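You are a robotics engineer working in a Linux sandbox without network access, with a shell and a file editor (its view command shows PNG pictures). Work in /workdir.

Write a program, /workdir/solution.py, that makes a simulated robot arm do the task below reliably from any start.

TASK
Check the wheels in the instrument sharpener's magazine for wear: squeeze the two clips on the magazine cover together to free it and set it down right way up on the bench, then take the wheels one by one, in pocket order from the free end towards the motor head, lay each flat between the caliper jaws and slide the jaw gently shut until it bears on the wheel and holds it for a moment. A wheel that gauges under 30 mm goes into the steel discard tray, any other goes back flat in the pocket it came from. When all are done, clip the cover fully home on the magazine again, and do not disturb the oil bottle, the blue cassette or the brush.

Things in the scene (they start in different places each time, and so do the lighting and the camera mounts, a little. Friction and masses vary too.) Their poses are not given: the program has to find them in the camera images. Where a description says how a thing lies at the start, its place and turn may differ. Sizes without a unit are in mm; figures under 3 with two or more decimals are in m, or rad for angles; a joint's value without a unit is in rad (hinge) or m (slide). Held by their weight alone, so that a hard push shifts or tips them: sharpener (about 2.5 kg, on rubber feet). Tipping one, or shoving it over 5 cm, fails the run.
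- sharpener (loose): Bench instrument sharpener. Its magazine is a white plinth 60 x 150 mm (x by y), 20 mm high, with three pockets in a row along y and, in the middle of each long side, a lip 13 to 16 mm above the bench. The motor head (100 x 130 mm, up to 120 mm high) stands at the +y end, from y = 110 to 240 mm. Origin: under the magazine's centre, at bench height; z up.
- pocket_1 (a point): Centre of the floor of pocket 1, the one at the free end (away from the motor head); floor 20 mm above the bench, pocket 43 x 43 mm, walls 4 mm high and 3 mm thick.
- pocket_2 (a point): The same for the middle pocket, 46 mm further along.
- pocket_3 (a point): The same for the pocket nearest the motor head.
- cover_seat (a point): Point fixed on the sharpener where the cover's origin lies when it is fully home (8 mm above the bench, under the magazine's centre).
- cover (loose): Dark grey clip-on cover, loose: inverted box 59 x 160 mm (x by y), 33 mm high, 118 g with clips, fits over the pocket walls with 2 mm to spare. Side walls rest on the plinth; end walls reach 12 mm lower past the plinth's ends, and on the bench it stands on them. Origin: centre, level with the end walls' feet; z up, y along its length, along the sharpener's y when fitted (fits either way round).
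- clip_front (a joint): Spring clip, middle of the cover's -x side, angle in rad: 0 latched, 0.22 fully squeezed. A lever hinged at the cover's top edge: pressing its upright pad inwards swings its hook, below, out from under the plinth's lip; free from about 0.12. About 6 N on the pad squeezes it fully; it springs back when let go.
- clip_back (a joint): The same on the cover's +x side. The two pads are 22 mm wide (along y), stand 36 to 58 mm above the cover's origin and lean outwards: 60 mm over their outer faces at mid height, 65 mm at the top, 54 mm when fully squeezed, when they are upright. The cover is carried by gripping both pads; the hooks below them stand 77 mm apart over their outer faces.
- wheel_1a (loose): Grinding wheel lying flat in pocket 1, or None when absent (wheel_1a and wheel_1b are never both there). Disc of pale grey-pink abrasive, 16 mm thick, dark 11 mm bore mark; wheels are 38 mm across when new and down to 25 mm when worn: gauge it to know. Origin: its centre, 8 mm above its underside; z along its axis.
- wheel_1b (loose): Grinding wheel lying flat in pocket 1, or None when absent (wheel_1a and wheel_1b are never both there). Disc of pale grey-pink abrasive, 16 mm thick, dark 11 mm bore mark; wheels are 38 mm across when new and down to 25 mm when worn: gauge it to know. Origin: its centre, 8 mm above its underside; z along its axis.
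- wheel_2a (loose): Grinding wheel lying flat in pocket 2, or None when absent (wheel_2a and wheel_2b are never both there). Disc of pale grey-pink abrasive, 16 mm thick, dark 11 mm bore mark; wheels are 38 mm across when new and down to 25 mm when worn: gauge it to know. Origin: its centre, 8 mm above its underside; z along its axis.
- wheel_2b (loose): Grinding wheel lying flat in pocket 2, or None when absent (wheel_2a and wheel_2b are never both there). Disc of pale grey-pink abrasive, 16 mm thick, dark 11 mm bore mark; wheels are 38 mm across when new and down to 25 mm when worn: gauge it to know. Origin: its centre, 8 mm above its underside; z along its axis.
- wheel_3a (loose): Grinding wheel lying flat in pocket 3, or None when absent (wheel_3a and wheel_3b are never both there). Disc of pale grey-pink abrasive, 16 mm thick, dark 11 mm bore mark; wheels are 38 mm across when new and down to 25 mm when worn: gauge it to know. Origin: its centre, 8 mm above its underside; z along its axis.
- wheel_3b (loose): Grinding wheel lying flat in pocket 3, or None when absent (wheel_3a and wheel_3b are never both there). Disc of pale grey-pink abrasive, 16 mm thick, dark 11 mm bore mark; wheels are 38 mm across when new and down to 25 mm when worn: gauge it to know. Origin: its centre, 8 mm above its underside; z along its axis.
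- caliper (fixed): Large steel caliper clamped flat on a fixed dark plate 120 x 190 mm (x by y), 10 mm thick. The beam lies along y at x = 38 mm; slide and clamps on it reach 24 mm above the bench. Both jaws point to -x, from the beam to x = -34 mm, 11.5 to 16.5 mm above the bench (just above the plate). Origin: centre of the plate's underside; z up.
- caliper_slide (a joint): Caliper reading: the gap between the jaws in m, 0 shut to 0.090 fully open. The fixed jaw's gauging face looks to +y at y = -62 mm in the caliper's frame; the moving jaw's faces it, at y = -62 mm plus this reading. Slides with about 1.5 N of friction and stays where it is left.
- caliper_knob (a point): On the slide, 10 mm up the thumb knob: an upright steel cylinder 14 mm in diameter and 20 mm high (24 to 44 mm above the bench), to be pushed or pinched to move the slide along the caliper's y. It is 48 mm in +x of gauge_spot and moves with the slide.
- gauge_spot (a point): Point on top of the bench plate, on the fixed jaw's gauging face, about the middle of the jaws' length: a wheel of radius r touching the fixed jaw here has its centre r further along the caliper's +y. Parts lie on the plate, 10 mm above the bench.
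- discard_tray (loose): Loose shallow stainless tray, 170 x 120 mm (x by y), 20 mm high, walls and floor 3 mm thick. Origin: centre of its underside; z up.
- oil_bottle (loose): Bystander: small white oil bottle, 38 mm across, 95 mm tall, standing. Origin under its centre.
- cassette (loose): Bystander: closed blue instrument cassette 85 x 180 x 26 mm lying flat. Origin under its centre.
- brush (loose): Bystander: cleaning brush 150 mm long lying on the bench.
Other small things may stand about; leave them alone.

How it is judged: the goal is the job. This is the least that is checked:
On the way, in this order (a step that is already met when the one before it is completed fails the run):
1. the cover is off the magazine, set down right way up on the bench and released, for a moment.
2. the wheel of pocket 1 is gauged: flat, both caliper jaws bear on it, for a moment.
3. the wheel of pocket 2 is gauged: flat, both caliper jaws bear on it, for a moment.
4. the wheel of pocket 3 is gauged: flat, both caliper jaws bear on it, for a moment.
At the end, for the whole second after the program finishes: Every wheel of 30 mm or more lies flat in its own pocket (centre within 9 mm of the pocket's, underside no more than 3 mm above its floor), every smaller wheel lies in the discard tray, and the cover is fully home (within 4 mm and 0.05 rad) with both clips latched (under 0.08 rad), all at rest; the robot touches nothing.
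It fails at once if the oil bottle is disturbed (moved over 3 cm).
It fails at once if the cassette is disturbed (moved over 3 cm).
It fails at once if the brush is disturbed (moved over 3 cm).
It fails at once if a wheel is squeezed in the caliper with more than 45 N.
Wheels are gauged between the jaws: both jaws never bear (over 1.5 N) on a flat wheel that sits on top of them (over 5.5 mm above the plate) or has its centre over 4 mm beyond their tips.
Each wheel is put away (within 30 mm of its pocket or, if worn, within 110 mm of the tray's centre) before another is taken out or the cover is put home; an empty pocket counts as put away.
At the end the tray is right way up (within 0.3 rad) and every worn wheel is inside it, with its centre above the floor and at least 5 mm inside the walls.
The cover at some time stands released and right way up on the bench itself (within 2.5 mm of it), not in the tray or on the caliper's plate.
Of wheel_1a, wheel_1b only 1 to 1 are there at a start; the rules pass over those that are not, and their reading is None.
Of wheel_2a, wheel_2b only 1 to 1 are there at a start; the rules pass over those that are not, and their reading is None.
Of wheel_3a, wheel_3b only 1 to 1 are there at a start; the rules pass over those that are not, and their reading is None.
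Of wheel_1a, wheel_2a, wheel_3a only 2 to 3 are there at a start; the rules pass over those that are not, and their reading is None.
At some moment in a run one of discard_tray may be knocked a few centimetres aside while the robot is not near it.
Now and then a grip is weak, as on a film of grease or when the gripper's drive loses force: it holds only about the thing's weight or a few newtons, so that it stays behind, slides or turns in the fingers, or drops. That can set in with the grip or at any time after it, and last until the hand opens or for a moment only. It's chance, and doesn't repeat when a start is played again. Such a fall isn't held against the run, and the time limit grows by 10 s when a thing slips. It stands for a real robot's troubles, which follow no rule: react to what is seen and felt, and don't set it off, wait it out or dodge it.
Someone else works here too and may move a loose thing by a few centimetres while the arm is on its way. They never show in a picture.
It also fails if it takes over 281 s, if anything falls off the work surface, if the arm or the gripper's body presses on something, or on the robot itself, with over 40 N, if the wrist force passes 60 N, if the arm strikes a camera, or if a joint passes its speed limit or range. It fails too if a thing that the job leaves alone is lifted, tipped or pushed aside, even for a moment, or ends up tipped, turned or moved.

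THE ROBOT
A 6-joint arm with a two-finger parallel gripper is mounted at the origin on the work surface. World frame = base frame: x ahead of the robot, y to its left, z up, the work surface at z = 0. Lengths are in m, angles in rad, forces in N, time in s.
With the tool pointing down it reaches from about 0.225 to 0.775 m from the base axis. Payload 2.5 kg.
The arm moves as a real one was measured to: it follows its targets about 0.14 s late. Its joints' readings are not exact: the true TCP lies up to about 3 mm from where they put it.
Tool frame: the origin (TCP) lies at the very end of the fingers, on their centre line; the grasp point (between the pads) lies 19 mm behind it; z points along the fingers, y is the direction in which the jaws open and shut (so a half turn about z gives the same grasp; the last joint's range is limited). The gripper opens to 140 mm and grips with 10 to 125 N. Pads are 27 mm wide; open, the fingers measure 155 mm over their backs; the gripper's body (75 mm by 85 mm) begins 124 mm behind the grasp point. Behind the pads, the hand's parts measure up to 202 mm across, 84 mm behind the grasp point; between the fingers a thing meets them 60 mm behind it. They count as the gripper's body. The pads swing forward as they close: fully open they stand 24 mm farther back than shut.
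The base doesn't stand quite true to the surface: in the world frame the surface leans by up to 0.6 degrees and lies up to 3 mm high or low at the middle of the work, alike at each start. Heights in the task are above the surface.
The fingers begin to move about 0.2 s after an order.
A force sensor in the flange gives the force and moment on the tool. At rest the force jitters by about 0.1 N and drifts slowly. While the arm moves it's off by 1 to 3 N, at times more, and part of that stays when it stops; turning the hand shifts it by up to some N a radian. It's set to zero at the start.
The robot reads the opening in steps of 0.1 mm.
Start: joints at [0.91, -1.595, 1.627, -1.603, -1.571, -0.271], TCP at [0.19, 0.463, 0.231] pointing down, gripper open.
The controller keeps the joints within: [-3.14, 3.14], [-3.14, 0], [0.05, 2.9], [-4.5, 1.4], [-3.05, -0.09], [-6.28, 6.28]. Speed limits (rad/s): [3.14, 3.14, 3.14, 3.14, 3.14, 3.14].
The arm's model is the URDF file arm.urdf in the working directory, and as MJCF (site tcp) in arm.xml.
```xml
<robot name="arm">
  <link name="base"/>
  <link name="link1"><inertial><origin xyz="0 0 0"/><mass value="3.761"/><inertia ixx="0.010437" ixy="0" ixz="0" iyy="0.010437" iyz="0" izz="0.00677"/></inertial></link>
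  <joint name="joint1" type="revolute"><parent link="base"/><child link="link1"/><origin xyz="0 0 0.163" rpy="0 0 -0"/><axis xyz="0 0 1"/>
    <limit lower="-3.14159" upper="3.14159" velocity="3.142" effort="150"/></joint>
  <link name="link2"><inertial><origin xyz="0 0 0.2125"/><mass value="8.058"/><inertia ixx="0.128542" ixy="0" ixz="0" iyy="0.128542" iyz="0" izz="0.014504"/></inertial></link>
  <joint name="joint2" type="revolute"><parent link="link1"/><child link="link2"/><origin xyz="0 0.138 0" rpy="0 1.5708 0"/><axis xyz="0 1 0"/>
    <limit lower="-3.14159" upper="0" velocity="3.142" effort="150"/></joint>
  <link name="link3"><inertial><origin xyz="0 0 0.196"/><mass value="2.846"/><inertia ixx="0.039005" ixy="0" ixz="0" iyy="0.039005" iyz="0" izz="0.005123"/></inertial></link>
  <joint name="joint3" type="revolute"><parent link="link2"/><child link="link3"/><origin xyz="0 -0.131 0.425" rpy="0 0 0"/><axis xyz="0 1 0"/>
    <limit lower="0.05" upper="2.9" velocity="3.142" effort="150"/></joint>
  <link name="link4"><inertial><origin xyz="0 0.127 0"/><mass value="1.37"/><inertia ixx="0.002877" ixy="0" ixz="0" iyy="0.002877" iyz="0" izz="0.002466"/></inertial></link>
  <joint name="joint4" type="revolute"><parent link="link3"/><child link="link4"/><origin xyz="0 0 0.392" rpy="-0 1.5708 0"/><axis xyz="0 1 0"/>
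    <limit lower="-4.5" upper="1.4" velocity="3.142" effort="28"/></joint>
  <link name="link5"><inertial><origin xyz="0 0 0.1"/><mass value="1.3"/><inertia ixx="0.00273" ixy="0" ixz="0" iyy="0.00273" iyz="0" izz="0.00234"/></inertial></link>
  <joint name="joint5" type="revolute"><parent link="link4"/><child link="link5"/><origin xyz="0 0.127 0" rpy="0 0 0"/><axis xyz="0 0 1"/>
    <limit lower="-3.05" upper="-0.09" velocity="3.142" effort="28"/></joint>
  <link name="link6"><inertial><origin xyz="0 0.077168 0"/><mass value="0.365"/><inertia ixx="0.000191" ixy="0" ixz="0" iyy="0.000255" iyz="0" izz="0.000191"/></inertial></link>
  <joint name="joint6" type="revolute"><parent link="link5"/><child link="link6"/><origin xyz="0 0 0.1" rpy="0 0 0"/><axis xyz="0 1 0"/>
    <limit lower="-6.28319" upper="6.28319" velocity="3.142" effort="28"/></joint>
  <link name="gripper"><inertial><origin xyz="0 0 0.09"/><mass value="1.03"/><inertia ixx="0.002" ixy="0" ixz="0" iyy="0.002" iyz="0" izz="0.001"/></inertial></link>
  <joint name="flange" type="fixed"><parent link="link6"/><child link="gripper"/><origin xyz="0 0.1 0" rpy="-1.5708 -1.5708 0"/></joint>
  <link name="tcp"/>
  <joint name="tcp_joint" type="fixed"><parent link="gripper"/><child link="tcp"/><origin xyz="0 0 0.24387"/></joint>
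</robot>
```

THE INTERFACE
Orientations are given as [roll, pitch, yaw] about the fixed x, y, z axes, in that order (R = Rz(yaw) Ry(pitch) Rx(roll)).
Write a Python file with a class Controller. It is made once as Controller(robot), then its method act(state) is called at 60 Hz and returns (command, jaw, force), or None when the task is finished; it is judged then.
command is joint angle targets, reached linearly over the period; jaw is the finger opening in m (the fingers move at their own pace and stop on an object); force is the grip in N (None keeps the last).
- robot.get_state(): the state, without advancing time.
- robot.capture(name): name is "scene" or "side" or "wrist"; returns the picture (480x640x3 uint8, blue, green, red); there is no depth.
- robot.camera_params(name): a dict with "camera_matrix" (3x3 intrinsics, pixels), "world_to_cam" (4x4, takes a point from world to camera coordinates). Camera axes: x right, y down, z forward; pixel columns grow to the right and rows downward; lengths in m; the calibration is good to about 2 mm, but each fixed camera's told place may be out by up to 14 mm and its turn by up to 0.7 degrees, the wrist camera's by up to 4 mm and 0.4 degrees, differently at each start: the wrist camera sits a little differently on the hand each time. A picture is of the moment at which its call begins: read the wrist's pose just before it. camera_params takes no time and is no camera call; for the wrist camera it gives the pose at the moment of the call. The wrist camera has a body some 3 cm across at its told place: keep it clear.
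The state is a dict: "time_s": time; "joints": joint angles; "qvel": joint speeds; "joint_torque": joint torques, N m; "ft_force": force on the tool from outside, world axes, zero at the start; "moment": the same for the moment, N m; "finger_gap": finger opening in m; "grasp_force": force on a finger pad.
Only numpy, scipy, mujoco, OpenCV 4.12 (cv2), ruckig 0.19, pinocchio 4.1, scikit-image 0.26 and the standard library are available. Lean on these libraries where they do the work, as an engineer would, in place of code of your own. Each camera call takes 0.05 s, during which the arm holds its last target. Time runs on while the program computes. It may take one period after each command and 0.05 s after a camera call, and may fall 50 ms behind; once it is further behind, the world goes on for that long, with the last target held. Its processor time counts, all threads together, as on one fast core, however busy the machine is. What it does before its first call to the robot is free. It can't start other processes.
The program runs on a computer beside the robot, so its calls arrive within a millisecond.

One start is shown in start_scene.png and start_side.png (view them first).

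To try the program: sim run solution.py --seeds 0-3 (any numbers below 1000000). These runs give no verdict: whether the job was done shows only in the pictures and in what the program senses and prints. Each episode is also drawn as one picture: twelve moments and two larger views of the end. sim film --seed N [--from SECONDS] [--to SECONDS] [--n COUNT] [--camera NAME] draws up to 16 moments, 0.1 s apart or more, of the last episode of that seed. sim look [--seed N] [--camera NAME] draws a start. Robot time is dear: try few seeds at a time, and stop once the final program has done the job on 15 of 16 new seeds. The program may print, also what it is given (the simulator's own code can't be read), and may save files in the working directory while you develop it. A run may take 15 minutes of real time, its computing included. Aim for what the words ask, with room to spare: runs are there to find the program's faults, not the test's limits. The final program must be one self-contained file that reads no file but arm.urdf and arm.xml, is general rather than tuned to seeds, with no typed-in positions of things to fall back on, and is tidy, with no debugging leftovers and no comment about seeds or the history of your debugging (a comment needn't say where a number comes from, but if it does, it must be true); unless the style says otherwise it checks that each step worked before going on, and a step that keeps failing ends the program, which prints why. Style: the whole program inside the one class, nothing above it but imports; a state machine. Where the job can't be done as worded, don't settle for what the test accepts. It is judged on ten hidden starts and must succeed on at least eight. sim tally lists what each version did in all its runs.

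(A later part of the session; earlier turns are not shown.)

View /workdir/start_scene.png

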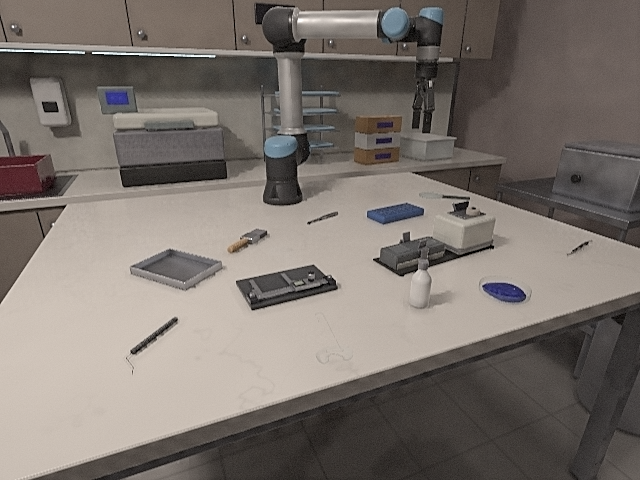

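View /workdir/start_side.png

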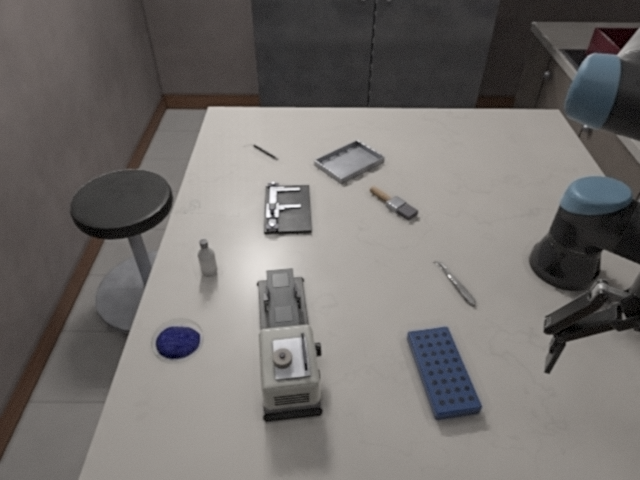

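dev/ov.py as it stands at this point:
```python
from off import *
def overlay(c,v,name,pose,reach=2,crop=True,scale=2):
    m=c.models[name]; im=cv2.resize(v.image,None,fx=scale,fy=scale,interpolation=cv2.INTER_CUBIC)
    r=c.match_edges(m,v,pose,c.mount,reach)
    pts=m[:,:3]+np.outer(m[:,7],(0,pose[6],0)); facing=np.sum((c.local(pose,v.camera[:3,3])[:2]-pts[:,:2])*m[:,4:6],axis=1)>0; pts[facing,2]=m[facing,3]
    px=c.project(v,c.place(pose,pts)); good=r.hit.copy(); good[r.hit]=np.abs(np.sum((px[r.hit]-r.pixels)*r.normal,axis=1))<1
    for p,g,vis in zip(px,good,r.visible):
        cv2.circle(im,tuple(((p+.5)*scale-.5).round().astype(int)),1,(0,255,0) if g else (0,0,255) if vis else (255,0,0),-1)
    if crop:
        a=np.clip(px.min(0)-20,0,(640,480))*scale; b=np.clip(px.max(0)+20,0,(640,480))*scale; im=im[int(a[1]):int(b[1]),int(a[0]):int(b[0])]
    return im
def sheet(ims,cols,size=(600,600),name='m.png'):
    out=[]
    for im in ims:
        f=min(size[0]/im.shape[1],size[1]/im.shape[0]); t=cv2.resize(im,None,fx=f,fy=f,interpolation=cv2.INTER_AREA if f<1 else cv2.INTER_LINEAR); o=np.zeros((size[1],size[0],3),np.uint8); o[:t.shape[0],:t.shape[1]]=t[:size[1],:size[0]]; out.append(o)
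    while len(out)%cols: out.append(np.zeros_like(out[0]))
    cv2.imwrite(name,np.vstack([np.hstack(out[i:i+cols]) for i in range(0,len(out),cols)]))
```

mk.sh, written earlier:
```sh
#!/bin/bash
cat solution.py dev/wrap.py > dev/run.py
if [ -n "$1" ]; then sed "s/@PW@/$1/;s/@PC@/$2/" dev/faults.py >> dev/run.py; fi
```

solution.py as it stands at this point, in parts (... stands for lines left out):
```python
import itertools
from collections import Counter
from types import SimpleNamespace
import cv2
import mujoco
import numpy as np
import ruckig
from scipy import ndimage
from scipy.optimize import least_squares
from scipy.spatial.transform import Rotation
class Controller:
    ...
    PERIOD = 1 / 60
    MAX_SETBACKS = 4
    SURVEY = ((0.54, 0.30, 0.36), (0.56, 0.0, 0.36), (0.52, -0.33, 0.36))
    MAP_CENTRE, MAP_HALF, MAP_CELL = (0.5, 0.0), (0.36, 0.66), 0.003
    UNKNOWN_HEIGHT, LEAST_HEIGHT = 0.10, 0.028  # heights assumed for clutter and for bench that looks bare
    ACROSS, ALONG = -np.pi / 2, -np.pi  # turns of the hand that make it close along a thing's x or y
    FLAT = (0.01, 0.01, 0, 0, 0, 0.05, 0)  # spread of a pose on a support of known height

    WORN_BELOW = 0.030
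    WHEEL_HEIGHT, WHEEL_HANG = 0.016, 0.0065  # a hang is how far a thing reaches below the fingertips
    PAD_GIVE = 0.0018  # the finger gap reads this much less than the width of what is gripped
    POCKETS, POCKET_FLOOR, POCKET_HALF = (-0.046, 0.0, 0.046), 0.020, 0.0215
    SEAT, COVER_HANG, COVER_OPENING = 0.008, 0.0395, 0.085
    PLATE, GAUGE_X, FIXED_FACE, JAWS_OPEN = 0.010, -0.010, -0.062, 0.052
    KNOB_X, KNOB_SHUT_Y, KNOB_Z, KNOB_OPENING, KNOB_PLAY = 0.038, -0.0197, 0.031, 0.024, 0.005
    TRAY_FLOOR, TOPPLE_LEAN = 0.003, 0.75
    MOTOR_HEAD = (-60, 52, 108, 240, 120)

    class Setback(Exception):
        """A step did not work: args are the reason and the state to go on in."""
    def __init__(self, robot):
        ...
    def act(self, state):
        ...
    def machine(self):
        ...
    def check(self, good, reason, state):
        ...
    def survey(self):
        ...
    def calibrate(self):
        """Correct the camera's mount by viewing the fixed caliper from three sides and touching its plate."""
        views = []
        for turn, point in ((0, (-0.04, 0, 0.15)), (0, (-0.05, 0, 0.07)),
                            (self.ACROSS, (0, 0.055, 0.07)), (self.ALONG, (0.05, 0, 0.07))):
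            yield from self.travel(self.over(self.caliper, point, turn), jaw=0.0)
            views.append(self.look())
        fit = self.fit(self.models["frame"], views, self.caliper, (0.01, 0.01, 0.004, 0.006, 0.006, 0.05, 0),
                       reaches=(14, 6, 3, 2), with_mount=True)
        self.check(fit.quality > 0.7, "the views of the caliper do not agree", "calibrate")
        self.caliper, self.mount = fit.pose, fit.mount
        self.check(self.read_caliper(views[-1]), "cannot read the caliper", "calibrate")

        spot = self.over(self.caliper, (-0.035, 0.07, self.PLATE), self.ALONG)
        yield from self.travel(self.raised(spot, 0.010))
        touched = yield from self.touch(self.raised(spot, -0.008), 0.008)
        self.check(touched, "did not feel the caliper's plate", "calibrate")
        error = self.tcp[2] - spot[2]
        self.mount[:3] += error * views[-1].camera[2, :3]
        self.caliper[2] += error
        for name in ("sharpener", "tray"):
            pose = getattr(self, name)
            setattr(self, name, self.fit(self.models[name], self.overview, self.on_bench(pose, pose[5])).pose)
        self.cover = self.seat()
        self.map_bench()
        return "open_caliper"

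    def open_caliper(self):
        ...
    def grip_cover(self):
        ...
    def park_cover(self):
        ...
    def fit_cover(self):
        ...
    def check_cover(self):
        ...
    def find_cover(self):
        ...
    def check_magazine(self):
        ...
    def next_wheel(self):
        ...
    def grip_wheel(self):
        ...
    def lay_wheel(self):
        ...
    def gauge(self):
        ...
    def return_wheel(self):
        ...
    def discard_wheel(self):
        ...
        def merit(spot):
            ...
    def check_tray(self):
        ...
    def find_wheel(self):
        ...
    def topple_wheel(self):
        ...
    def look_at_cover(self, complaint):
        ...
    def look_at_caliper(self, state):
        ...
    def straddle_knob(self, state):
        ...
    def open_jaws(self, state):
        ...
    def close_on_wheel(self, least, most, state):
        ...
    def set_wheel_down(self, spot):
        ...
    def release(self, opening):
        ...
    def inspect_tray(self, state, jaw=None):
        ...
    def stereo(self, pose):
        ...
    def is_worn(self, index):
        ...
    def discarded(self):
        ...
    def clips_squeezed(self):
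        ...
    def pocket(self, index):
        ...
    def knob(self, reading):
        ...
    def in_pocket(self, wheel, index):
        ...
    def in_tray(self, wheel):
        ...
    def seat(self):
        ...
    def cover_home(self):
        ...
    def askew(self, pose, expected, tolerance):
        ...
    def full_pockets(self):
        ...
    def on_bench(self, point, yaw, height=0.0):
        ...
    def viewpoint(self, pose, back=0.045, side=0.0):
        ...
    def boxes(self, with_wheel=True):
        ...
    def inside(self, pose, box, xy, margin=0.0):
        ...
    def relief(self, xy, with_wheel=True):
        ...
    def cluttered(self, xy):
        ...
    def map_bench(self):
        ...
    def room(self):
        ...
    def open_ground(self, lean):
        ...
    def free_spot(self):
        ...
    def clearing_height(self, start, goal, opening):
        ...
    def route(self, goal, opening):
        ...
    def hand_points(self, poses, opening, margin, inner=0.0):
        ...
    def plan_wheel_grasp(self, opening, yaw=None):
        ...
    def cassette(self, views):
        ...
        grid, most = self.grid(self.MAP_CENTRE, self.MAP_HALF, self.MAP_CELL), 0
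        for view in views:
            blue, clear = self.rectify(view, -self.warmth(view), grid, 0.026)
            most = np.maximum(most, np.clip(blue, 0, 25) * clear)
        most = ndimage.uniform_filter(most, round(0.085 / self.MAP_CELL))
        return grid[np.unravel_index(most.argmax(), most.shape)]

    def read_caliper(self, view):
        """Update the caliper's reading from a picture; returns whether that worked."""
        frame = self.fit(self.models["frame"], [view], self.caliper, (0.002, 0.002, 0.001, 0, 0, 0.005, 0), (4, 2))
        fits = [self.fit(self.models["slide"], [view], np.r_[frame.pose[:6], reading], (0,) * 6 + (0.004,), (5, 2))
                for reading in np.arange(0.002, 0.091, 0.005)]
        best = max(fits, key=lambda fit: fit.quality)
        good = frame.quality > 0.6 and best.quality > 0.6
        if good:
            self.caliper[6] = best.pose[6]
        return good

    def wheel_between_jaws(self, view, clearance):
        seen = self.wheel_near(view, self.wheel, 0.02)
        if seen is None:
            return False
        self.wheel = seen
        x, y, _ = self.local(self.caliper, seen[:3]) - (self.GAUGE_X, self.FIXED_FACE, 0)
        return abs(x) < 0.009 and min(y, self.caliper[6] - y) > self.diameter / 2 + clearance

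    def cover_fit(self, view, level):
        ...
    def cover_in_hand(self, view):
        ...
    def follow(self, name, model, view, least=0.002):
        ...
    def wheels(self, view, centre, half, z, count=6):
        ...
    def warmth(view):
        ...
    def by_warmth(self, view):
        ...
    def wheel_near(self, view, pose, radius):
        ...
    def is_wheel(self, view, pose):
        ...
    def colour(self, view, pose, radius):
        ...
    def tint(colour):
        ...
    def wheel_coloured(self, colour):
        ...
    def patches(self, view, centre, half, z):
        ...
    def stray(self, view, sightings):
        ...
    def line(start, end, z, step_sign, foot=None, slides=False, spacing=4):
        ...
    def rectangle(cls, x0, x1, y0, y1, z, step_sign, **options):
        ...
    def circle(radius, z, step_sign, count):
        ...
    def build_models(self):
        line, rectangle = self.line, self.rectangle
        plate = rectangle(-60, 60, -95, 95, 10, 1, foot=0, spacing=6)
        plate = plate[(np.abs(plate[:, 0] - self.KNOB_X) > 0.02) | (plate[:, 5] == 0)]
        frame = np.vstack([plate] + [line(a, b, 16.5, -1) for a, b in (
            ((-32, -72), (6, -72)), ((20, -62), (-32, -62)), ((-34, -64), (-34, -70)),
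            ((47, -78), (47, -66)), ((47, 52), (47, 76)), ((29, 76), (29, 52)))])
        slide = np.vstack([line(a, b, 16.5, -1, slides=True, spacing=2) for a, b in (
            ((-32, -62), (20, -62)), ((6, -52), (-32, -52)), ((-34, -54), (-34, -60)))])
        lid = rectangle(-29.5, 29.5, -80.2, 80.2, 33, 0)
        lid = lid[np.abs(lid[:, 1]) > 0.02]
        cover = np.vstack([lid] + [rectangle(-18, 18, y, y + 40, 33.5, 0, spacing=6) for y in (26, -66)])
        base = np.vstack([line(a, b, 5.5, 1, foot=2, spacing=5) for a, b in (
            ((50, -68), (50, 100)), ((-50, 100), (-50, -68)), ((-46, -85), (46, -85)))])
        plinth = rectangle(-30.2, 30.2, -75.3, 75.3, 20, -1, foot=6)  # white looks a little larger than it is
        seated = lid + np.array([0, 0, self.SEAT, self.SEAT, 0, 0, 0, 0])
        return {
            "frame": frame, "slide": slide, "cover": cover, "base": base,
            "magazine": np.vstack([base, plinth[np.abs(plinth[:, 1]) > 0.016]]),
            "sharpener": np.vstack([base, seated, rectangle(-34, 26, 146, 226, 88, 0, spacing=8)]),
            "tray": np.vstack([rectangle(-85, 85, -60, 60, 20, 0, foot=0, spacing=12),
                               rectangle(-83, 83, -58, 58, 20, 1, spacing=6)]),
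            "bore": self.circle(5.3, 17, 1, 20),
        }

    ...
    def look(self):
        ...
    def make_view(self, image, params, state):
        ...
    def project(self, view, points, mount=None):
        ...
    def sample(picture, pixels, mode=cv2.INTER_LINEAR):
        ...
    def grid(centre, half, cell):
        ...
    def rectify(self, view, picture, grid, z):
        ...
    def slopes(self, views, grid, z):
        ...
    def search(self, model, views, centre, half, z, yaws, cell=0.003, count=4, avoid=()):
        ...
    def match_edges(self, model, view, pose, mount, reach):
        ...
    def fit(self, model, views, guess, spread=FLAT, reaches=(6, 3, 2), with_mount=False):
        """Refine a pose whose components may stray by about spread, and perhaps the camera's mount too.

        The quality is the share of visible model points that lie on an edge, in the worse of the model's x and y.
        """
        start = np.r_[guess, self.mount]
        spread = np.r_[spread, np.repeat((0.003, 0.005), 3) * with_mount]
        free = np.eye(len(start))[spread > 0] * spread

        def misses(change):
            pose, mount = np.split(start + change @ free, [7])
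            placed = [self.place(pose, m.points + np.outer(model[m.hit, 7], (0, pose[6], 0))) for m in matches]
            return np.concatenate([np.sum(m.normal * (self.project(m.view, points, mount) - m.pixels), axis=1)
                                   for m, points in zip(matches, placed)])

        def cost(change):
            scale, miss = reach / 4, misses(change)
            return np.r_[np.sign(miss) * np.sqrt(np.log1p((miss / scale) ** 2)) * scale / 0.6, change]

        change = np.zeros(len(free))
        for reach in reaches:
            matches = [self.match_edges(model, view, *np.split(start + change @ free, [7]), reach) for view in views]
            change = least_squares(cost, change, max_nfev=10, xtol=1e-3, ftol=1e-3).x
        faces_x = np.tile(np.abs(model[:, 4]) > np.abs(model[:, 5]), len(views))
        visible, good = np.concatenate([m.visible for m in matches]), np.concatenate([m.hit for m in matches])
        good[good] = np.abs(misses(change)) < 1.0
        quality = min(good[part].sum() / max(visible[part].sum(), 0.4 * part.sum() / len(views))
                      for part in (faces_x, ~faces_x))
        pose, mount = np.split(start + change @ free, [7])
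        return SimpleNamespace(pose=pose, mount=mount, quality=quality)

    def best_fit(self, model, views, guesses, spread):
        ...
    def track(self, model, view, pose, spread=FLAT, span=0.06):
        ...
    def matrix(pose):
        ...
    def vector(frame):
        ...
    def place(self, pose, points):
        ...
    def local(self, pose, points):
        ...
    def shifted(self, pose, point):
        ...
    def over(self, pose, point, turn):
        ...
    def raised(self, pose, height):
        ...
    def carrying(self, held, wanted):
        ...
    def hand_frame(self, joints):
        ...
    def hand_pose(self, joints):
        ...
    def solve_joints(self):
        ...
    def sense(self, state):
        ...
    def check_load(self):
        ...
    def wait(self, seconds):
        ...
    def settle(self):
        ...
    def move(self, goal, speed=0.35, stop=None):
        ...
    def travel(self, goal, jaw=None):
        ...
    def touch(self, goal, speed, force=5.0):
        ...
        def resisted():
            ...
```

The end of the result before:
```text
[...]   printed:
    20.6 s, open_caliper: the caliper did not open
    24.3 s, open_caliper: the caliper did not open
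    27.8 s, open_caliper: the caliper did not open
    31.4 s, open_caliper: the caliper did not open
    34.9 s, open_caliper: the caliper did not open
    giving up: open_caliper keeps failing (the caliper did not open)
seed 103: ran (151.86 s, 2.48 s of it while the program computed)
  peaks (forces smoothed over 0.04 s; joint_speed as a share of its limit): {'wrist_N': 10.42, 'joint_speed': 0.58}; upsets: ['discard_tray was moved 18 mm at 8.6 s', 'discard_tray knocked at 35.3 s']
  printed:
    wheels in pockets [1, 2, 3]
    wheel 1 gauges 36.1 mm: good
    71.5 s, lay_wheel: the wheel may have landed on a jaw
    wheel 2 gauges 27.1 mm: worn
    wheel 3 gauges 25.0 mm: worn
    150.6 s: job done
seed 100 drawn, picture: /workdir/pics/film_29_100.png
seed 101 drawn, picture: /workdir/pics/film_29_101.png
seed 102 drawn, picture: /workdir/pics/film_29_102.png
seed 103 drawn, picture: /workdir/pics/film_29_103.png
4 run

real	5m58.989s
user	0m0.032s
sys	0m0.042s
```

```bash
cd /workdir && dev/mk.sh && sed -i 's/>278 :/>52 :/' dev/run.py && (sim run dev/run.py --seeds 100 & sim run dev/run.py --seeds 102; wait) ; for k in 15 16; do echo == $k; grep -vE 'fit (cover|tray|sharp)' data/r$k.txt | cut -c1-150 | head -70; done
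```

```text
seed 102: ran (36.62 s, 2.3 s of it while the program computed)
  peaks (forces smoothed over 0.04 s; joint_speed as a share of its limit): {'wrist_N': 15.32, 'joint_speed': 0.58}; upsets: ['discard_tray was moved 26 mm at 9.4 s']
  printed:
    20.8 s, open_caliper: the caliper did not open
    24.6 s, open_caliper: the caliper did not open
    28.1 s, open_caliper: the caliper did not open
    31.7 s, open_caliper: the caliper did not open
    35.2 s, open_caliper: the caliper did not open
    giving up: open_caliper keeps failing (the caliper did not open)
    saved 15 pics 17 wall in looks 6 total 84
seed 102 drawn, picture: /workdir/pics/film_30_102.png
1 run
seed 100: ran (53.38 s, 1.88 s of it while the program computed)
  peaks (forces smoothed over 0.04 s; joint_speed as a share of its limit): {'wrist_N': 13.76, 'joint_speed': 0.59}; upsets: ['discard_tray knocked at 19.3 s']
  printed:
    wheels in pockets [1, 2, 3]
    TIME
    saved 16 pics 16 wall in looks 6 total 124
seed 100 drawn, picture: /workdir/pics/film_31_100.png
1 run
== 15
0.0 >> survey None
1.9   pic 0
3.5   pic 1
5.3   pic 2
5.3     fit frame 1.00 [ 0.5479 -0.1794 -0.0064  0.      0.      0.0411  0.    ] d [-0.1194 -2.3501 -6.4413] 
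5.3     fit frame 0.36 [ 0.547  -0.1653 -0.0089  0.      0.      0.0405  0.    ] d [-0.9664 -3.3431 -8.8943] 
5.3     fit frame 0.23 [ 0.5479 -0.1847 -0.0087  0.      0.      0.0412  0.    ] d [-3.1383  4.349  -8.6717] 
5.3     fit frame 0.09 [ 0.5462 -0.144  -0.0086  0.      0.      0.0399  0.    ] d [-1.7899  3.0363 -8.6454] 
5.3 >> calibrate None
8.7   pic 3
9.8   pic 4
11.6   pic 5
13.5   pic 6
13.5     fit frame 0.99 [ 0.5466 -0.1788 -0.0061  0.001   0.0003  0.0404  0.    ] d [-1.2328  0.5053  0.3402] [ 0.0024 -0.0007  0.     -0.0035 -0.0045
13.5     fit frame 1.00 [ 0.5466 -0.1788 -0.006   0.001   0.0003  0.0406  0.    ] d [-0.0291  0.0234  0.0859] 
13.5     fit slide 1.00 [ 0.5466 -0.1788 -0.006   0.001   0.0003  0.0406  0.0479] d [0. 0. 0.] 
16.3   touch True left 13.78 [ 0.5089 -0.1104  0.0098] gf 6.4
16.3 >> open_caliper None
18.0   pic 7
18.0     fit frame 0.84 [ 0.5465 -0.1788  0.0002  0.001   0.0003  0.0415  0.0479] d [-0.1493  0.0408  0.537 ] 
18.0     fit slide 1.00 [ 0.5465 -0.1788  0.0002  0.001   0.0003  0.0415  0.0477] d [0. 0. 0.] 
19.8   touch False left 0.07 [ 0.5835 -0.1493  0.0308] gf 0.0
20.4   touch False left 0.36 [ 0.5831 -0.1404  0.0307] gf 0.8
20.8   pic 8
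20.8     fit frame 0.71 [ 0.546  -0.1787  0.0005  0.001   0.0003  0.0467  0.0477] d [-0.6795  0.1464  0.8369] 
20.8 !! the caliper did not open
20.8 >> open_caliper None
21.9   pic 9
21.9     fit frame 0.84 [ 0.5465 -0.1788  0.0001  0.001   0.0003  0.0413  0.0477] d [-0.102   0.0489  0.4695] 
21.9     fit slide 1.00 [ 0.5465 -0.1788  0.0001  0.001   0.0003  0.0413  0.0515] d [0. 0. 0.] 
23.7   touch False left 0.09 [ 0.5833 -0.1456  0.0308] gf 0.0
24.2   touch False left 0.27 [ 0.5831 -0.1403  0.0308] gf 0.7
24.6   pic 10
24.6     fit frame 0.75 [ 0.546  -0.1787  0.0005  0.001   0.0003  0.0467  0.0515] d [-0.6825  0.1629  0.8529] 
24.6 !! the caliper did not open
24.6 >> open_caliper None
25.5   pic 11
25.5     fit frame 0.82 [ 0.5465 -0.1788  0.0002  0.001   0.0003  0.0417  0.0515] d [-0.1309  0.0685  0.5521] 
25.5     fit slide 1.00 [ 0.5465 -0.1788  0.0002  0.001   0.0003  0.0417  0.0515] d [0. 0. 0.] 
27.2   touch False left 0.09 [ 0.5834 -0.1456  0.0308] gf 0.0
27.7   touch False left 0.28 [ 0.5832 -0.1403  0.0307] gf 0.7
28.1   pic 12
28.1     fit frame 0.73 [ 0.546  -0.1787  0.0005  0.001   0.0003  0.0466  0.0515] d [-0.6669  0.1577  0.8553] 
28.1 !! the caliper did not open
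28.1 >> open_caliper None
29.0   pic 13
29.0     fit frame 0.85 [ 0.5466 -0.1788  0.0002  0.001   0.0003  0.0412  0.0515] d [-0.0967  0.0483  0.5184] 
29.0     fit slide 1.00 [ 0.5466 -0.1788  0.0002  0.001   0.0003  0.0412  0.0515] d [0. 0. 0.] 
30.7   touch False left 0.05 [ 0.5833 -0.1456  0.0307] gf 0.0
31.2   touch False left 0.25 [ 0.5831 -0.1403  0.0307] gf 0.7
31.7   pic 14
31.7     fit frame 0.73 [ 0.546  -0.1787  0.0006  0.001   0.0003  0.0465  0.0515] d [-0.6823  0.1418  0.8742] 
31.7 !! the caliper did not open
31.7 >> open_caliper None
32.5   pic 15
32.5     fit frame 0.81 [ 0.5465 -0.1788  0.0002  0.001   0.0003  0.0417  0.0515] d [-0.1341  0.0568  0.5166] 
32.5     fit slide 1.00 [ 0.5465 -0.1788  0.0002  0.001   0.0003  0.0417  0.0515] d [0. 0. 0.] 
34.2   touch False left 0.05 [ 0.5833 -0.1456  0.0307] gf 0.0
34.8   touch False left 0.25 [ 0.5831 -0.1403  0.0308] gf 0.7
35.2   pic 16
35.2     fit frame 0.70 [ 0.5459 -0.1787  0.0006  0.001   0.0003  0.0465  0.0515] d [-0.7043  0.1439  0.9058] 
35.2 !! the caliper did not open
== 16
0.0 >> survey None
1.9   pic 0
3.5   pic 1
5.3   pic 2
5.3     fit frame 0.85 [ 0.5695 -0.0969 -0.0031  0.      0.      0.0165  0.    ] d [ 0.4878 -0.9192 -3.0928] 
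5.3     fit frame 0.49 [ 0.5694 -0.0659 -0.0032  0.      0.      0.0125  0.    ] d [-2.6461  0.1257 -3.2341] 
5.3     fit frame 0.31 [ 0.5711 -0.1039  0.0074  0.      0.      0.0325  0.    ] d [-0.9171  4.0828  7.4014] 
5.3     fit frame 0.40 [ 0.5695 -0.0817 -0.0016  0.      0.      0.0168  0.    ] d [ 0.4924 -0.7188 -1.6496] 
5.3 >> calibrate None
8.1   pic 3
9.2   pic 4
11.1   pic 5
13.0   pic 6
13.0     fit frame 1.00 [ 0.5723 -0.0971 -0.0027 -0.0011 -0.0014  0.0142  0.    ] d [ 2.829  -0.1489  0.3727] [ 0.0012 -0.0048 -0.001  -0.004  -0.0013
13.0     fit frame 1.00 [ 0.5723 -0.0971 -0.0026 -0.0011 -0.0014  0.0143  0.    ] d [-0.0396 -0.058   0.072 ] 
13.0     fit slide 1.00 [ 0.5723 -0.0971 -0.0026 -0.0011 -0.0014  0.0143  0.0212] d [0. 0. 0.] 
16.2   touch True left 10.19 [ 0.5363 -0.0276  0.0093] gf 6.1
16.2 >> open_caliper None
17.9   pic 7
17.9     fit frame 0.97 [ 0.5721 -0.0971 -0.0004 -0.0011 -0.0014  0.0141  0.0212] d [-0.1972 -0.0819  0.1419] 
17.9     fit slide 1.00 [ 0.5721 -0.0971 -0.0004 -0.0011 -0.0014  0.0141  0.0212] d [0. 0. 0.] 
19.6   touch False left 0.04 [ 0.6102 -0.095   0.0306] gf 0.0
20.9   touch False left 0.30 [ 0.6096 -0.0595  0.0304] gf 0.8
21.3   pic 8
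21.3     fit frame 0.95 [ 0.5718 -0.0972  0.     -0.0011 -0.0014  0.014   0.0212] d [-0.4689 -0.1508  0.5353] 
21.3     fit slide 1.00 [ 0.5718 -0.0972  0.     -0.0011 -0.0014  0.014   0.0515] d [0. 0. 0.] 
21.3 >> grip_cover None
23.6   pic 9
23.6     fit base 1.00 [ 0.6385  0.1534 -0.0007 -0.0008 -0.0016 -0.2058  0.    ] d [-0.1804  0.1745  0.    ] 
23.6     fit base 1.00 [ 0.6385  0.1534 -0.0007 -0.0008 -0.0016 -0.2058  0.    ] d [-0.1804  0.1745  0.    ] 
25.6   touch False left 0.06 [0.6383 0.1536 0.0458] gf 0.0
27.6   touch False left 0.17 [0.6383 0.1537 0.0606] gf 29.9
27.6 >> park_cover None
29.9   pic 10
32.1   touch True left 8.24 [0.5124 0.1926 0.0388] gf 30.2
32.1   release gap 51.6 gf 30.25
33.7   pic 11
33.7 >> check_magazine None
35.0   pic 12
35.0     fit magazine 1.00 [ 0.6385  0.1534 -0.0007 -0.0008 -0.0016 -0.2057  0.    ] d [-0.241   0.1512  0.    ] 
35.0     fit bore 1.00 [0.6296 0.1083 0.0193 0.     0.     0.     0.    ] d [-0.635  -0.0451  0.    ] 
35.0     fit bore 1.00 [0.6408 0.1547 0.0193 0.     0.     0.     0.    ] d [-0.0797  0.1308  0.    ] 
35.0     fit bore 0.90 [0.6496 0.1993 0.0193 0.     0.     0.     0.    ] d [-0.5893 -0.3128  0.    ] 
35.0 >> grip_wheel 0
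36.0   pic 13
36.0     fit bore 1.00 [0.6298 0.1084 0.0193 0.     0.     0.     0.    ] d [-0.4703  0.0162  0.    ] 
37.6   touch False left 0.08 [0.6297 0.1084 0.0259] gf 0.0
38.1 >> lay_wheel 0
42.5   touch True left 4.53 [ 0.5632 -0.1399  0.0165] gf 20.6
42.5   release gap 24.0 gf 20.56
43.0 >> gauge 0
45.3   pic 14
45.3     fit frame 1.00 [ 0.5721 -0.0971 -0.0003 -0.0011 -0.0014  0.0145  0.0515] d [-0.2612 -0.0574  0.2021] 
45.3     fit slide 1.00 [ 0.5721 -0.0971 -0.0003 -0.0011 -0.0014  0.0145  0.0515] d [0. 0. 0.] 
45.3     fit bore 1.00 [ 0.563  -0.14    0.0095  0.      0.      0.      0.    ] d [ 0.065  -0.3048  0.    ] 
47.0   touch False left 0.03 [ 0.6098 -0.0647  0.0305] gf 0.0
49.2   touch False left 0.34 [ 0.6103 -0.093   0.0305] gf 0.8
50.6   touch True left 5.67 [ 0.6104 -0.0957  0.0306] gf 3.3
51.5   pic 15
51.5     fit frame 0.92 [ 0.572  -0.0972 -0.0004 -0.0011 -0.0014  0.0141  0.0515] d [-0.3375 -0.1596  0.1323] 
51.5     fit slide 0.91 [ 0.572  -0.0972 -0.0004 -0.0011 -0.0014  0.0141  0.0259] d [0. 0. 0.] 
51.5     fit bore 1.00 [ 0.563  -0.1464  0.0095  0.      0.      0.      0.    ] d [ 0.0212 -0.3663  0.    ]
```

```bash
cd /workdir && cat > dev/t26.py <<'E'
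from ov import *
ims=[]
for i in (9,10):
    c,v=at(15,i); f=c.fit(c.models["frame"], [v], c.caliper, (0.002, 0.002, 0.001, 0, 0, 0.005, 0), (4, 2))
    s=c.fit(c.models['slide'],[v],np.r_[f.pose[:6],.0515],(0,)*6+(.004,),(5,2)); print(f.quality,s.quality,s.pose)
    c.models['both']=np.vstack([c.models['frame'],c.models['slide']])
    ims.append(overlay(c,v,'both',s.pose))
sheet(ims,2,(950,950))
E
python3 dev/t26.py
```

View /workdir/m.png

```text
0.8405797101449275 1.0 [ 0.5465 -0.1788  0.0001  0.001   0.0003  0.0413  0.0515]
0.75 0.0 [ 0.546  -0.1787  0.0005  0.001   0.0003  0.0467  0.0515]
```

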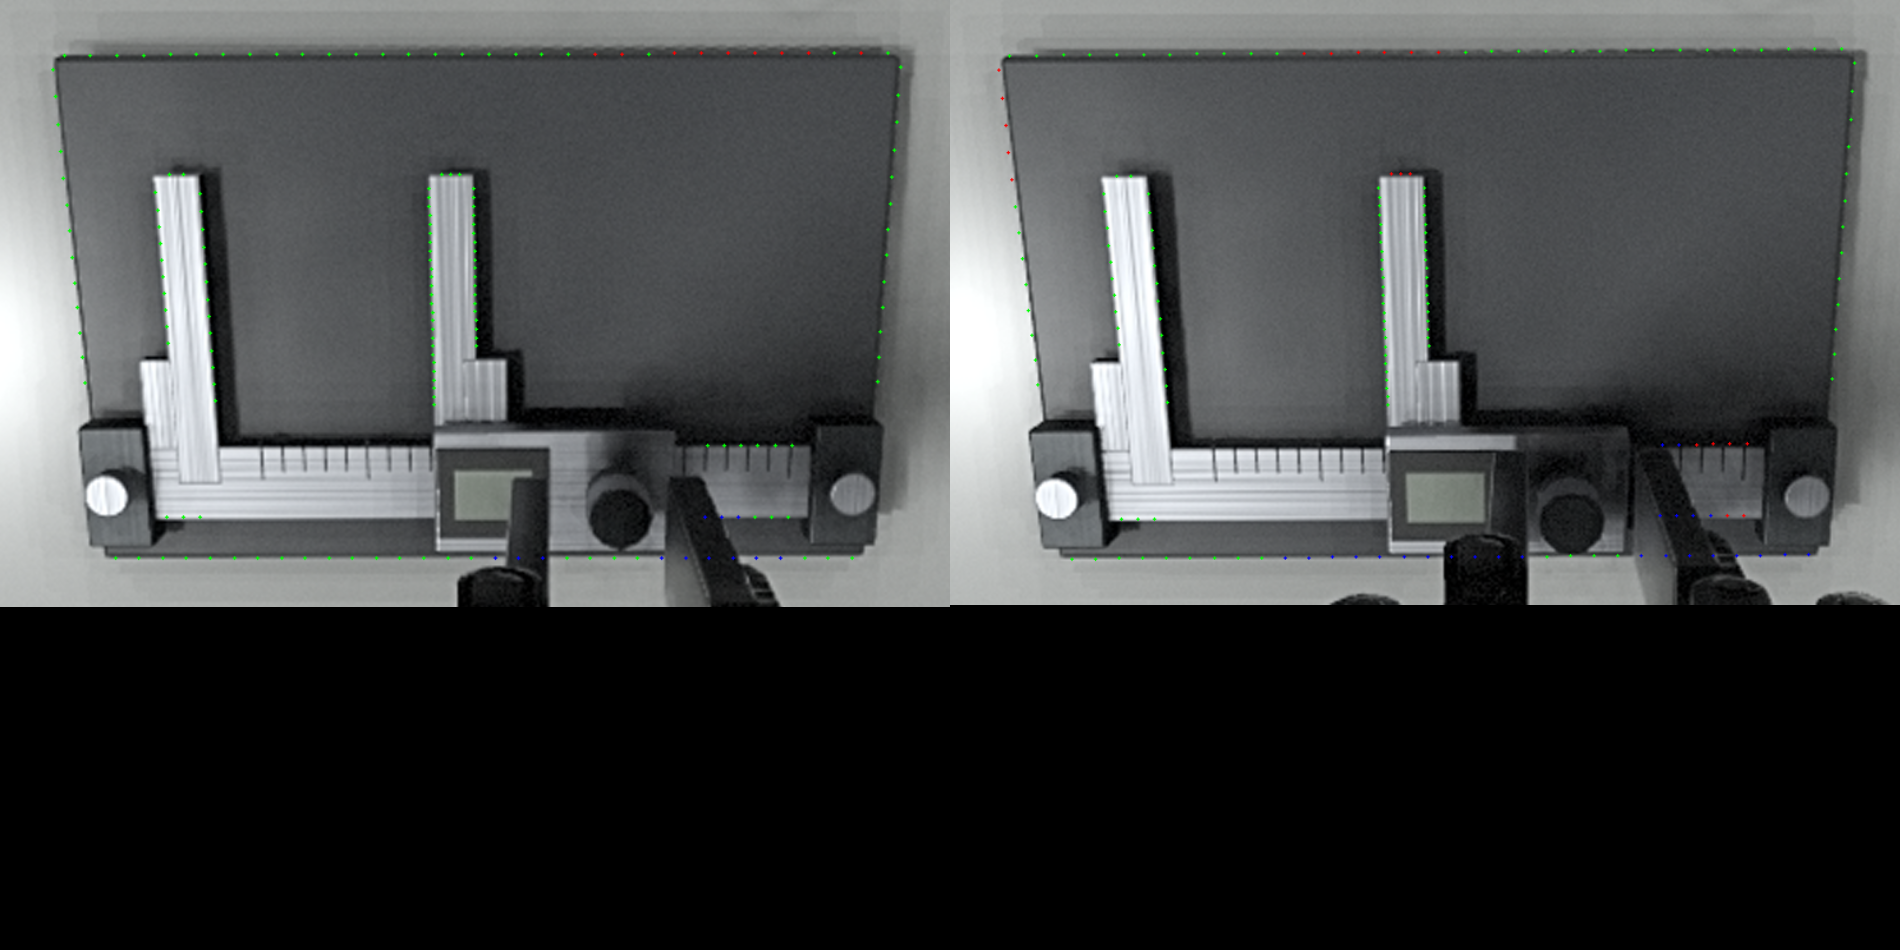

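```bash
cd /workdir && python3 - <<'E'
s=open('solution.py').read()
def rep(a,b):
    global s
    assert s.count(a)==1,a
    s=s.replace(a,b)
old=s[s.index('    def read_caliper('):s.index('    def wheel_between_jaws(')]
rep(old,'''    def read_caliper(self, view):
        """Update the caliper's reading from the places of its two jaws in a picture; returns whether that worked."""
        fixed, *others = (self.fit(self.models["jaw"], [view], np.r_[self.caliper[:6], y], (0,) * 6 + (0.004,), (5, 2))
                          for y in (-self.JAW_WIDTH, *np.arange(0.002, 0.091, 0.005)))
        moving = max(others, key=lambda fit: fit.quality)
        good = min(fixed.quality, moving.quality) > 0.6
        if good:
            self.caliper[6] = moving.pose[6] - fixed.pose[6] - self.JAW_WIDTH
        return good

''')
rep('''        slide = np.vstack([line(a, b, 16.5, -1, slides=True, spacing=2) for a, b in (
            ((-32, -62), (20, -62)), ((6, -52), (-32, -52)), ((-34, -54), (-34, -60)))])
''','''        jaw = np.vstack([line(a, b, 16.5, -1, slides=True, spacing=2) for a, b in (
            ((-32, -62), (6, -62)), ((6, -52), (-32, -52)))])
''')
rep('"slide": slide','"jaw": jaw')
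rep('for part in (faces_x, ~faces_x))','for part in (faces_x, ~faces_x) if part.any())')
rep('''    PLATE, GAUGE_X, FIXED_FACE, JAWS_OPEN = 0.010, -0.010, -0.062, 0.052''','''    PLATE, GAUGE_X, FIXED_FACE, JAW_WIDTH, JAWS_OPEN = 0.010, -0.010, -0.062, 0.010, 0.052''')
rep('fit.quality > 0.7, "the views','fit.quality > 0.6, "the views')
rep('''        yield from self.travel(self.raised(spot, 0.010))
        touched = yield from self.touch(self.raised(spot, -0.008), 0.008)''','''        yield from self.travel(self.raised(spot, 0.013))
        touched = yield from self.touch(self.raised(spot, -0.011), 0.008)''')
open('solution.py','w').write(s)
E
sed -i "s/n!='slide'/n!='jaw'/" dev/wrap.py
cat > dev/t27.py <<'E'
from ov import *
for k in (0,2,3,4,5,8,9,10,11,12,13,14,15,16):
    out=[]; P=run(k)['pics']
    for i,p in enumerate(P[:-1]):
        if p['tag'] in('open_caliper','gauge') or i==6:
            c,v=at(k,i)
            if i==6: c,_=at(k,7); v=view(c,k,6)
            F=[c.fit(c.models["jaw"], [v], np.r_[c.caliper[:6], y], (0,) * 6 + (0.004,), (5, 2)) for y in (-.01, *np.arange(0.002, 0.091, 0.005))]
            m=max(F[1:],key=lambda f:f.quality); other=max(f.quality for f in F[1:] if abs(f.pose[6]-m.pose[6])>.002)
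            c.read_caliper(v); out.append('%.1f(%+.1f %.2f %.2f/%.2f)'%(c.caliper[6]*1000,(c.caliper[6]-P[i+1]['mem']['caliper'][6])*1000,F[0].quality,m.quality,other))
    print(k,' '.join(out))
E
python3 dev/t27.py
```

```text
0 28.7(+0.0 1.00 1.00/0.50) 28.8(+0.1 1.00 1.00/0.50) 49.7(+0.3 1.00 1.00/0.50) 49.7(+0.2 1.00 1.00/0.63) 26.1(+0.1 0.79 0.95/0.47) 49.8(+0.3 0.79 1.00/0.50) 49.7(+0.2 1.00 1.00/0.50) 34.2(+0.1 0.79 0.89/0.50) 49.8(+0.3 0.74 1.00/0.63) 49.6(+0.2 1.00 1.00/0.45) 38.3(+0.2 0.74 0.89/0.50) 49.8(+0.3 0.71 1.00/0.50)
2 33.3(+0.1 1.00 1.00/0.50) 33.4(+0.2 1.00 1.00/0.50) 49.5(+0.4 1.00 1.00/0.50) 49.4(+0.3 1.00 1.00/0.55) 49.4(+0.3 1.00 1.00/0.58) 26.2(+0.2 0.82 0.89/0.50) 49.6(+0.5 0.79 1.00/0.55)
3 20.8(+0.1 1.00 1.00/0.50) 20.8(+0.1 1.00 1.00/0.50) 49.4(+0.3 1.00 1.00/0.50) 49.4(+0.2 1.00 1.00/0.50) 36.4(+0.2 0.76 0.89/0.42) 49.5(+0.3 0.74 1.00/0.39)
4 20.7(+0.0 1.00 1.00/0.50) 20.7(+0.0 1.00 1.00/0.50) 49.6(+0.1 1.00 1.00/0.50) 49.6(+0.2 1.00 1.00/0.50) 26.1(+0.0 0.82 0.95/0.50) 49.6(+0.2 0.79 1.00/0.50)
5 20.8(+0.1 1.00 1.00/0.50) 20.8(+0.1 1.00 1.00/0.53) 51.8(+0.3 1.00 1.00/0.50) 51.7(+0.2 1.00 1.00/0.47) 36.4(+0.2 0.76 0.92/0.39) 51.8(+0.4 0.74 1.00/0.42) 51.6(+0.2 1.00 1.00/0.47) 34.3(+0.2 0.76 0.92/0.47) 51.8(+0.4 0.74 1.00/0.50) 51.7(+0.2 1.00 1.00/0.47) 25.2(+0.2 0.79 0.89/0.45) 51.8(+0.3 0.79 1.00/0.42)
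8 20.7(+0.0 1.00 1.00/0.50) 20.7(+0.0 1.00 1.00/0.50) 51.9(+0.2 1.00 1.00/0.50) 51.9(+0.2 1.00 1.00/0.50) 26.0(+0.0 0.79 0.92/0.50) 51.9(+0.2 0.79 1.00/0.50) 51.9(+0.2 1.00 1.00/0.55) 38.2(+0.0 0.74 0.95/0.50) 51.9(+0.2 0.74 1.00/0.50)
9 48.2(+0.1 1.00 1.00/0.50) 48.3(+0.2 1.00 1.00/0.50) 51.8(+0.2 1.00 1.00/0.50) 51.7(+0.2 1.00 1.00/0.50) 34.1(+0.1 0.76 0.87/0.47) 51.8(+0.3 0.74 1.00/0.53) 51.7(+0.2 1.00 1.00/0.50) 38.2(+0.1 0.74 0.84/0.45) 51.8(+0.3 0.71 1.00/0.55)
10 29.0(+0.0 1.00 1.00/0.50) 29.1(+0.1 1.00 1.00/0.50) 52.0(+0.3 1.00 1.00/0.50) 51.9(+0.3 1.00 1.00/0.68) 34.2(+0.1 0.76 0.89/0.50) 52.0(+0.4 0.74 1.00/0.53) 51.9(+0.3 1.00 1.00/0.74) 38.3(+0.1 0.74 0.89/0.50) 52.0(+0.4 0.74 1.00/0.58)
11 63.0(+0.1 1.00 1.00/0.50) 63.2(+0.3 1.00 1.00/0.50) 59.6(+0.3 1.00 1.00/0.50) 59.5(+0.3 1.00 1.00/0.50) 26.0(+0.1 0.82 0.92/0.50) 51.6(+0.3 0.79 1.00/0.58) 51.5(+0.2 1.00 1.00/0.50) 27.0(+0.1 0.82 0.89/0.50) 51.6(+0.3 0.76 1.00/0.50)
12 17.1(-0.0 1.00 1.00/0.50) 17.1(-0.0 1.00 1.00/0.53) 51.9(+0.2 1.00 1.00/0.50) 51.8(+0.2 1.00 1.00/0.53) 36.2(+0.0 0.76 0.89/0.42) 51.8(+0.3 0.71 1.00/0.55) 51.7(+0.2 1.00 1.00/0.53) 27.1(+0.0 0.79 0.89/0.50) 51.9(+0.2 0.76 1.00/0.47) 51.8(+0.2 1.00 1.00/0.66) 38.3(+0.0 0.71 0.92/0.45) 51.9(+0.3 0.71 1.00/0.50)
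13 29.8(+0.1 1.00 1.00/0.50) 29.9(+0.1 1.00 1.00/0.50) 51.9(+0.3 1.00 1.00/0.50) 51.9(+0.2 1.00 1.00/0.50) 26.0(+0.1 0.79 0.89/0.45) 52.0(+0.3 0.79 1.00/0.50) 51.9(+0.2 1.00 1.00/0.50) 27.1(+0.1 0.79 0.89/0.26) 51.9(+0.3 0.76 1.00/0.50) 51.9(+0.2 1.00 1.00/0.50) 25.0(+0.1 0.79 0.92/0.42) 52.0(+0.3 0.76 1.00/0.50)
14 38.7(+0.0 1.00 1.00/0.50) 38.7(+0.1 1.00 1.00/0.50) 51.8(+0.2 1.00 1.00/0.50)
15 48.0(+0.1 1.00 1.00/0.50) 47.9(+0.2 1.00 1.00/0.50) 51.8(+4.0 1.00 1.00/0.50) 51.7(+0.3 1.00 1.00/0.50) 51.8(+0.3 1.00 1.00/0.50) 51.7(+0.3 1.00 1.00/0.50) 51.8(+0.3 1.00 1.00/0.50) 51.7(+0.3 1.00 1.00/0.50) 51.8(+0.3 1.00 1.00/0.50) 51.7(+0.3 1.00 1.00/0.50)
16 21.2(+0.0 1.00 1.00/0.45) 21.3(+0.1 1.00 1.00/0.50) 51.8(+0.3 1.00 1.00/0.50) 51.8(+0.2 1.00 1.00/0.50)
```

```bash
cd /workdir && sed -i 's/good = min(fixed.quality, moving.quality) > 0.6/good = fixed.quality > 0.4 and moving.quality > 0.6/' solution.py && cat > dev/t28.py <<'E'
from ov import *
for k in (0,2,3,4,5,8,9,10,11,12,13,14,16):
    P=run(k)['pics']
    for i,p in [(i,p) for i,p in enumerate(P) if p['tag']=='check_magazine'][:1]:
        c,v=at(k,i); m=c.models['magazine']; f=c.fit(m,[v],c.sharpener)
        r=c.match_edges(m,v,f.pose,c.mount,3); d=np.sum((r.pixels-c.project(v,c.place(f.pose,r.points)))*r.normal,axis=1); mm=m[r.hit]
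        key=[(round(a[4]),round(a[5]),round(a[2]*1000)) for a in mm]
        g=c.fit(m,[v],c.sharpener,(.01,.01,.001,0,0,.05,0))
        print(k,'q%.2f'%f.quality,' '.join('%s %+.1f'%(q,np.median([x for x,y in zip(d,key) if y==q])) for q in sorted(set(key))),'| zfree q%.2f'%g.quality,(g.pose-f.pose)[:3]*1000)
E
python3 dev/t28.py
```

```text
0 q1.00 (-1, 0, 6) -0.5 (-1, 0, 20) -0.1 (0, -1, 6) -0.3 (0, -1, 20) +0.1 (0, 1, 20) -0.3 (1, 0, 6) -0.2 (1, 0, 20) -0.3 | zfree q1.00 [-0.0514  0.032  -0.8001]
5 q1.00 (-1, 0, 6) -0.1 (-1, 0, 20) +0.3 (0, -1, 6) -0.1 (0, -1, 20) +0.2 (0, 1, 20) +0.5 (1, 0, 6) +0.2 (1, 0, 20) +0.0 | zfree q1.00 [0.0216 0.0036 0.5734]
8 q1.00 (-1, 0, 6) -0.2 (-1, 0, 20) +0.1 (0, -1, 6) +0.1 (0, -1, 20) +0.0 (0, 1, 20) +0.2 (1, 0, 6) +0.0 (1, 0, 20) -0.1 | zfree q1.00 [ 0.0039 -0.0025  0.1123]
9 q0.96 (-1, 0, 6) -0.0 (-1, 0, 20) +0.2 (0, -1, 6) +0.1 (0, -1, 20) +0.1 (0, 1, 20) +0.9 (1, 0, 6) +0.3 (1, 0, 20) +0.0 | zfree q0.98 [0.0663 0.0531 0.853 ]
10 q0.98 (-1, 0, 6) -0.0 (-1, 0, 20) +0.3 (0, -1, 6) +0.1 (0, -1, 20) +0.1 (0, 1, 20) +0.9 (1, 0, 6) +0.2 (1, 0, 20) +0.0 | zfree q1.00 [0.0387 0.0501 0.8554]
11 q1.00 (-1, 0, 6) -0.3 (-1, 0, 20) +0.1 (0, -1, 6) +0.0 (0, -1, 20) +0.1 (0, 1, 20) +0.4 (1, 0, 6) +0.0 (1, 0, 20) -0.0 | zfree q1.00 [0.0026 0.0045 0.1359]
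12 q0.69 (-1, 0, 6) -0.1 (-1, 0, 20) +0.3 (0, -1, 6) +0.1 (0, -1, 20) +0.1 (0, 1, 20) +1.1 (1, 0, 6) +0.3 (1, 0, 20) -0.0 | zfree q1.00 [0.0702 0.0909 1.1365]
13 q0.73 (-1, 0, 6) +0.2 (-1, 0, 20) +0.3 (0, -1, 6) +0.4 (0, -1, 20) -0.3 (0, 1, 20) +1.2 (1, 0, 6) +0.5 (1, 0, 20) +0.1 | zfree q1.00 [0.11   0.114  1.5013]
14 q1.00 (-1, 0, 6) -0.0 (-1, 0, 20) +0.1 (0, -1, 6) +0.1 (0, -1, 20) +0.1 (0, 1, 20) +0.5 (1, 0, 6) +0.0 (1, 0, 20) +0.0 | zfree q1.00 [ 0.0111 -0.0006  0.4088]
16 q1.00 (-1, 0, 6) +0.1 (-1, 0, 20) +0.0 (0, -1, 6) +0.1 (0, -1, 20) +0.1 (0, 1, 20) +0.9 (1, 0, 6) +0.2 (1, 0, 20) +0.0 | zfree q1.00 [0.0461 0.0271 0.8292]
```

```bash
cd /workdir && sed -i 's/rectangle(-30.2, 30.2, -75.3, 75.3, 20/rectangle(-30.2, 30.2, -75.3, 75.7, 20/' solution.py && python3 dev/t28.py | cut -c1-10 | tr '\n' ' '; awk 'length>120' solution.py; cp solution.py dev/v2.py; time sim run solution.py --seeds 102,104,105,106
```

```text
0 q1.00 (- 5 q1.00 (- 8 q1.00 (- 9 q0.98 (- 10 q1.00 ( 11 q1.00 ( 12 q1.00 ( 13 q0.98 ( 14 q1.00 ( 16 q1.00 ( seed 102: ran (126.14 s, 2.76 s of it while the program computed)
  peaks (forces smoothed over 0.04 s; joint_speed as a share of its limit): {'wrist_N': 14.86, 'joint_speed': 0.59}; upsets: ['discard_tray was moved 26 mm at 9.3 s', 'discard_tray knocked at 55.1 s']
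  printed:
    wheels in pockets [1, 3]
    38.4 s, lay_wheel: the wheel slipped out of the fingers
    wheel 1 gauges 26.1 mm: worn
    wheel 3 gauges 25.1 mm: worn
    124.8 s: job done
seed 104: ran (139.92 s, 2.78 s of it while the program computed)
  peaks (forces smoothed over 0.04 s; joint_speed as a share of its limit): {'wrist_N': 10.69, 'joint_speed': 0.58}; upsets: ['discard_tray knocked at 29.8 s']
  printed:
    wheels in pockets [1, 2, 3]
    wheel 1 gauges 36.0 mm: good
    wheel 2 gauges 33.9 mm: good
    wheel 3 gauges 38.0 mm: good
    138.6 s: job done
seed 105: ran (145.97 s, 3.21 s of it while the program computed)
  peaks (forces smoothed over 0.04 s; joint_speed as a share of its limit): {'wrist_N': 14.98, 'joint_speed': 0.59}; upsets: ['discard_tray knocked at 47.3 s']
  printed:
    wheels in pockets [1, 2, 3]
    43.6 s, lay_wheel: the wheel may have landed on a jaw
    wheel 1 gauges 36.3 mm: good
    wheel 2 gauges 34.2 mm: good
    wheel 3 gauges 38.3 mm: good
    144.7 s: job done
seed 106: ran (151.79 s, 2.46 s of it while the program computed)
  peaks (forces smoothed over 0.04 s; joint_speed as a share of its limit): {'wrist_N': 15.03, 'joint_speed': 0.59}; upsets: ['discard_tray knocked at 52.4 s']
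  printed:
    wheels in pockets [1, 2, 3]
    wheel 1 gauges 26.1 mm: worn
    wheel 2 gauges 34.2 mm: good
    wheel 3 gauges 38.2 mm: good
    128.1 s, return_wheel: the wheel may not lie flat
    150.5 s: job done
seed 102 drawn, picture: /workdir/pics/film_35_102.png
seed 104 drawn, picture: /workdir/pics/film_35_104.png
seed 105 drawn, picture: /workdir/pics/film_35_105.png
seed 106 drawn, picture: /workdir/pics/film_35_106.png
4 run

real	4m53.916s
user	0m0.024s
sys	0m0.016s
```

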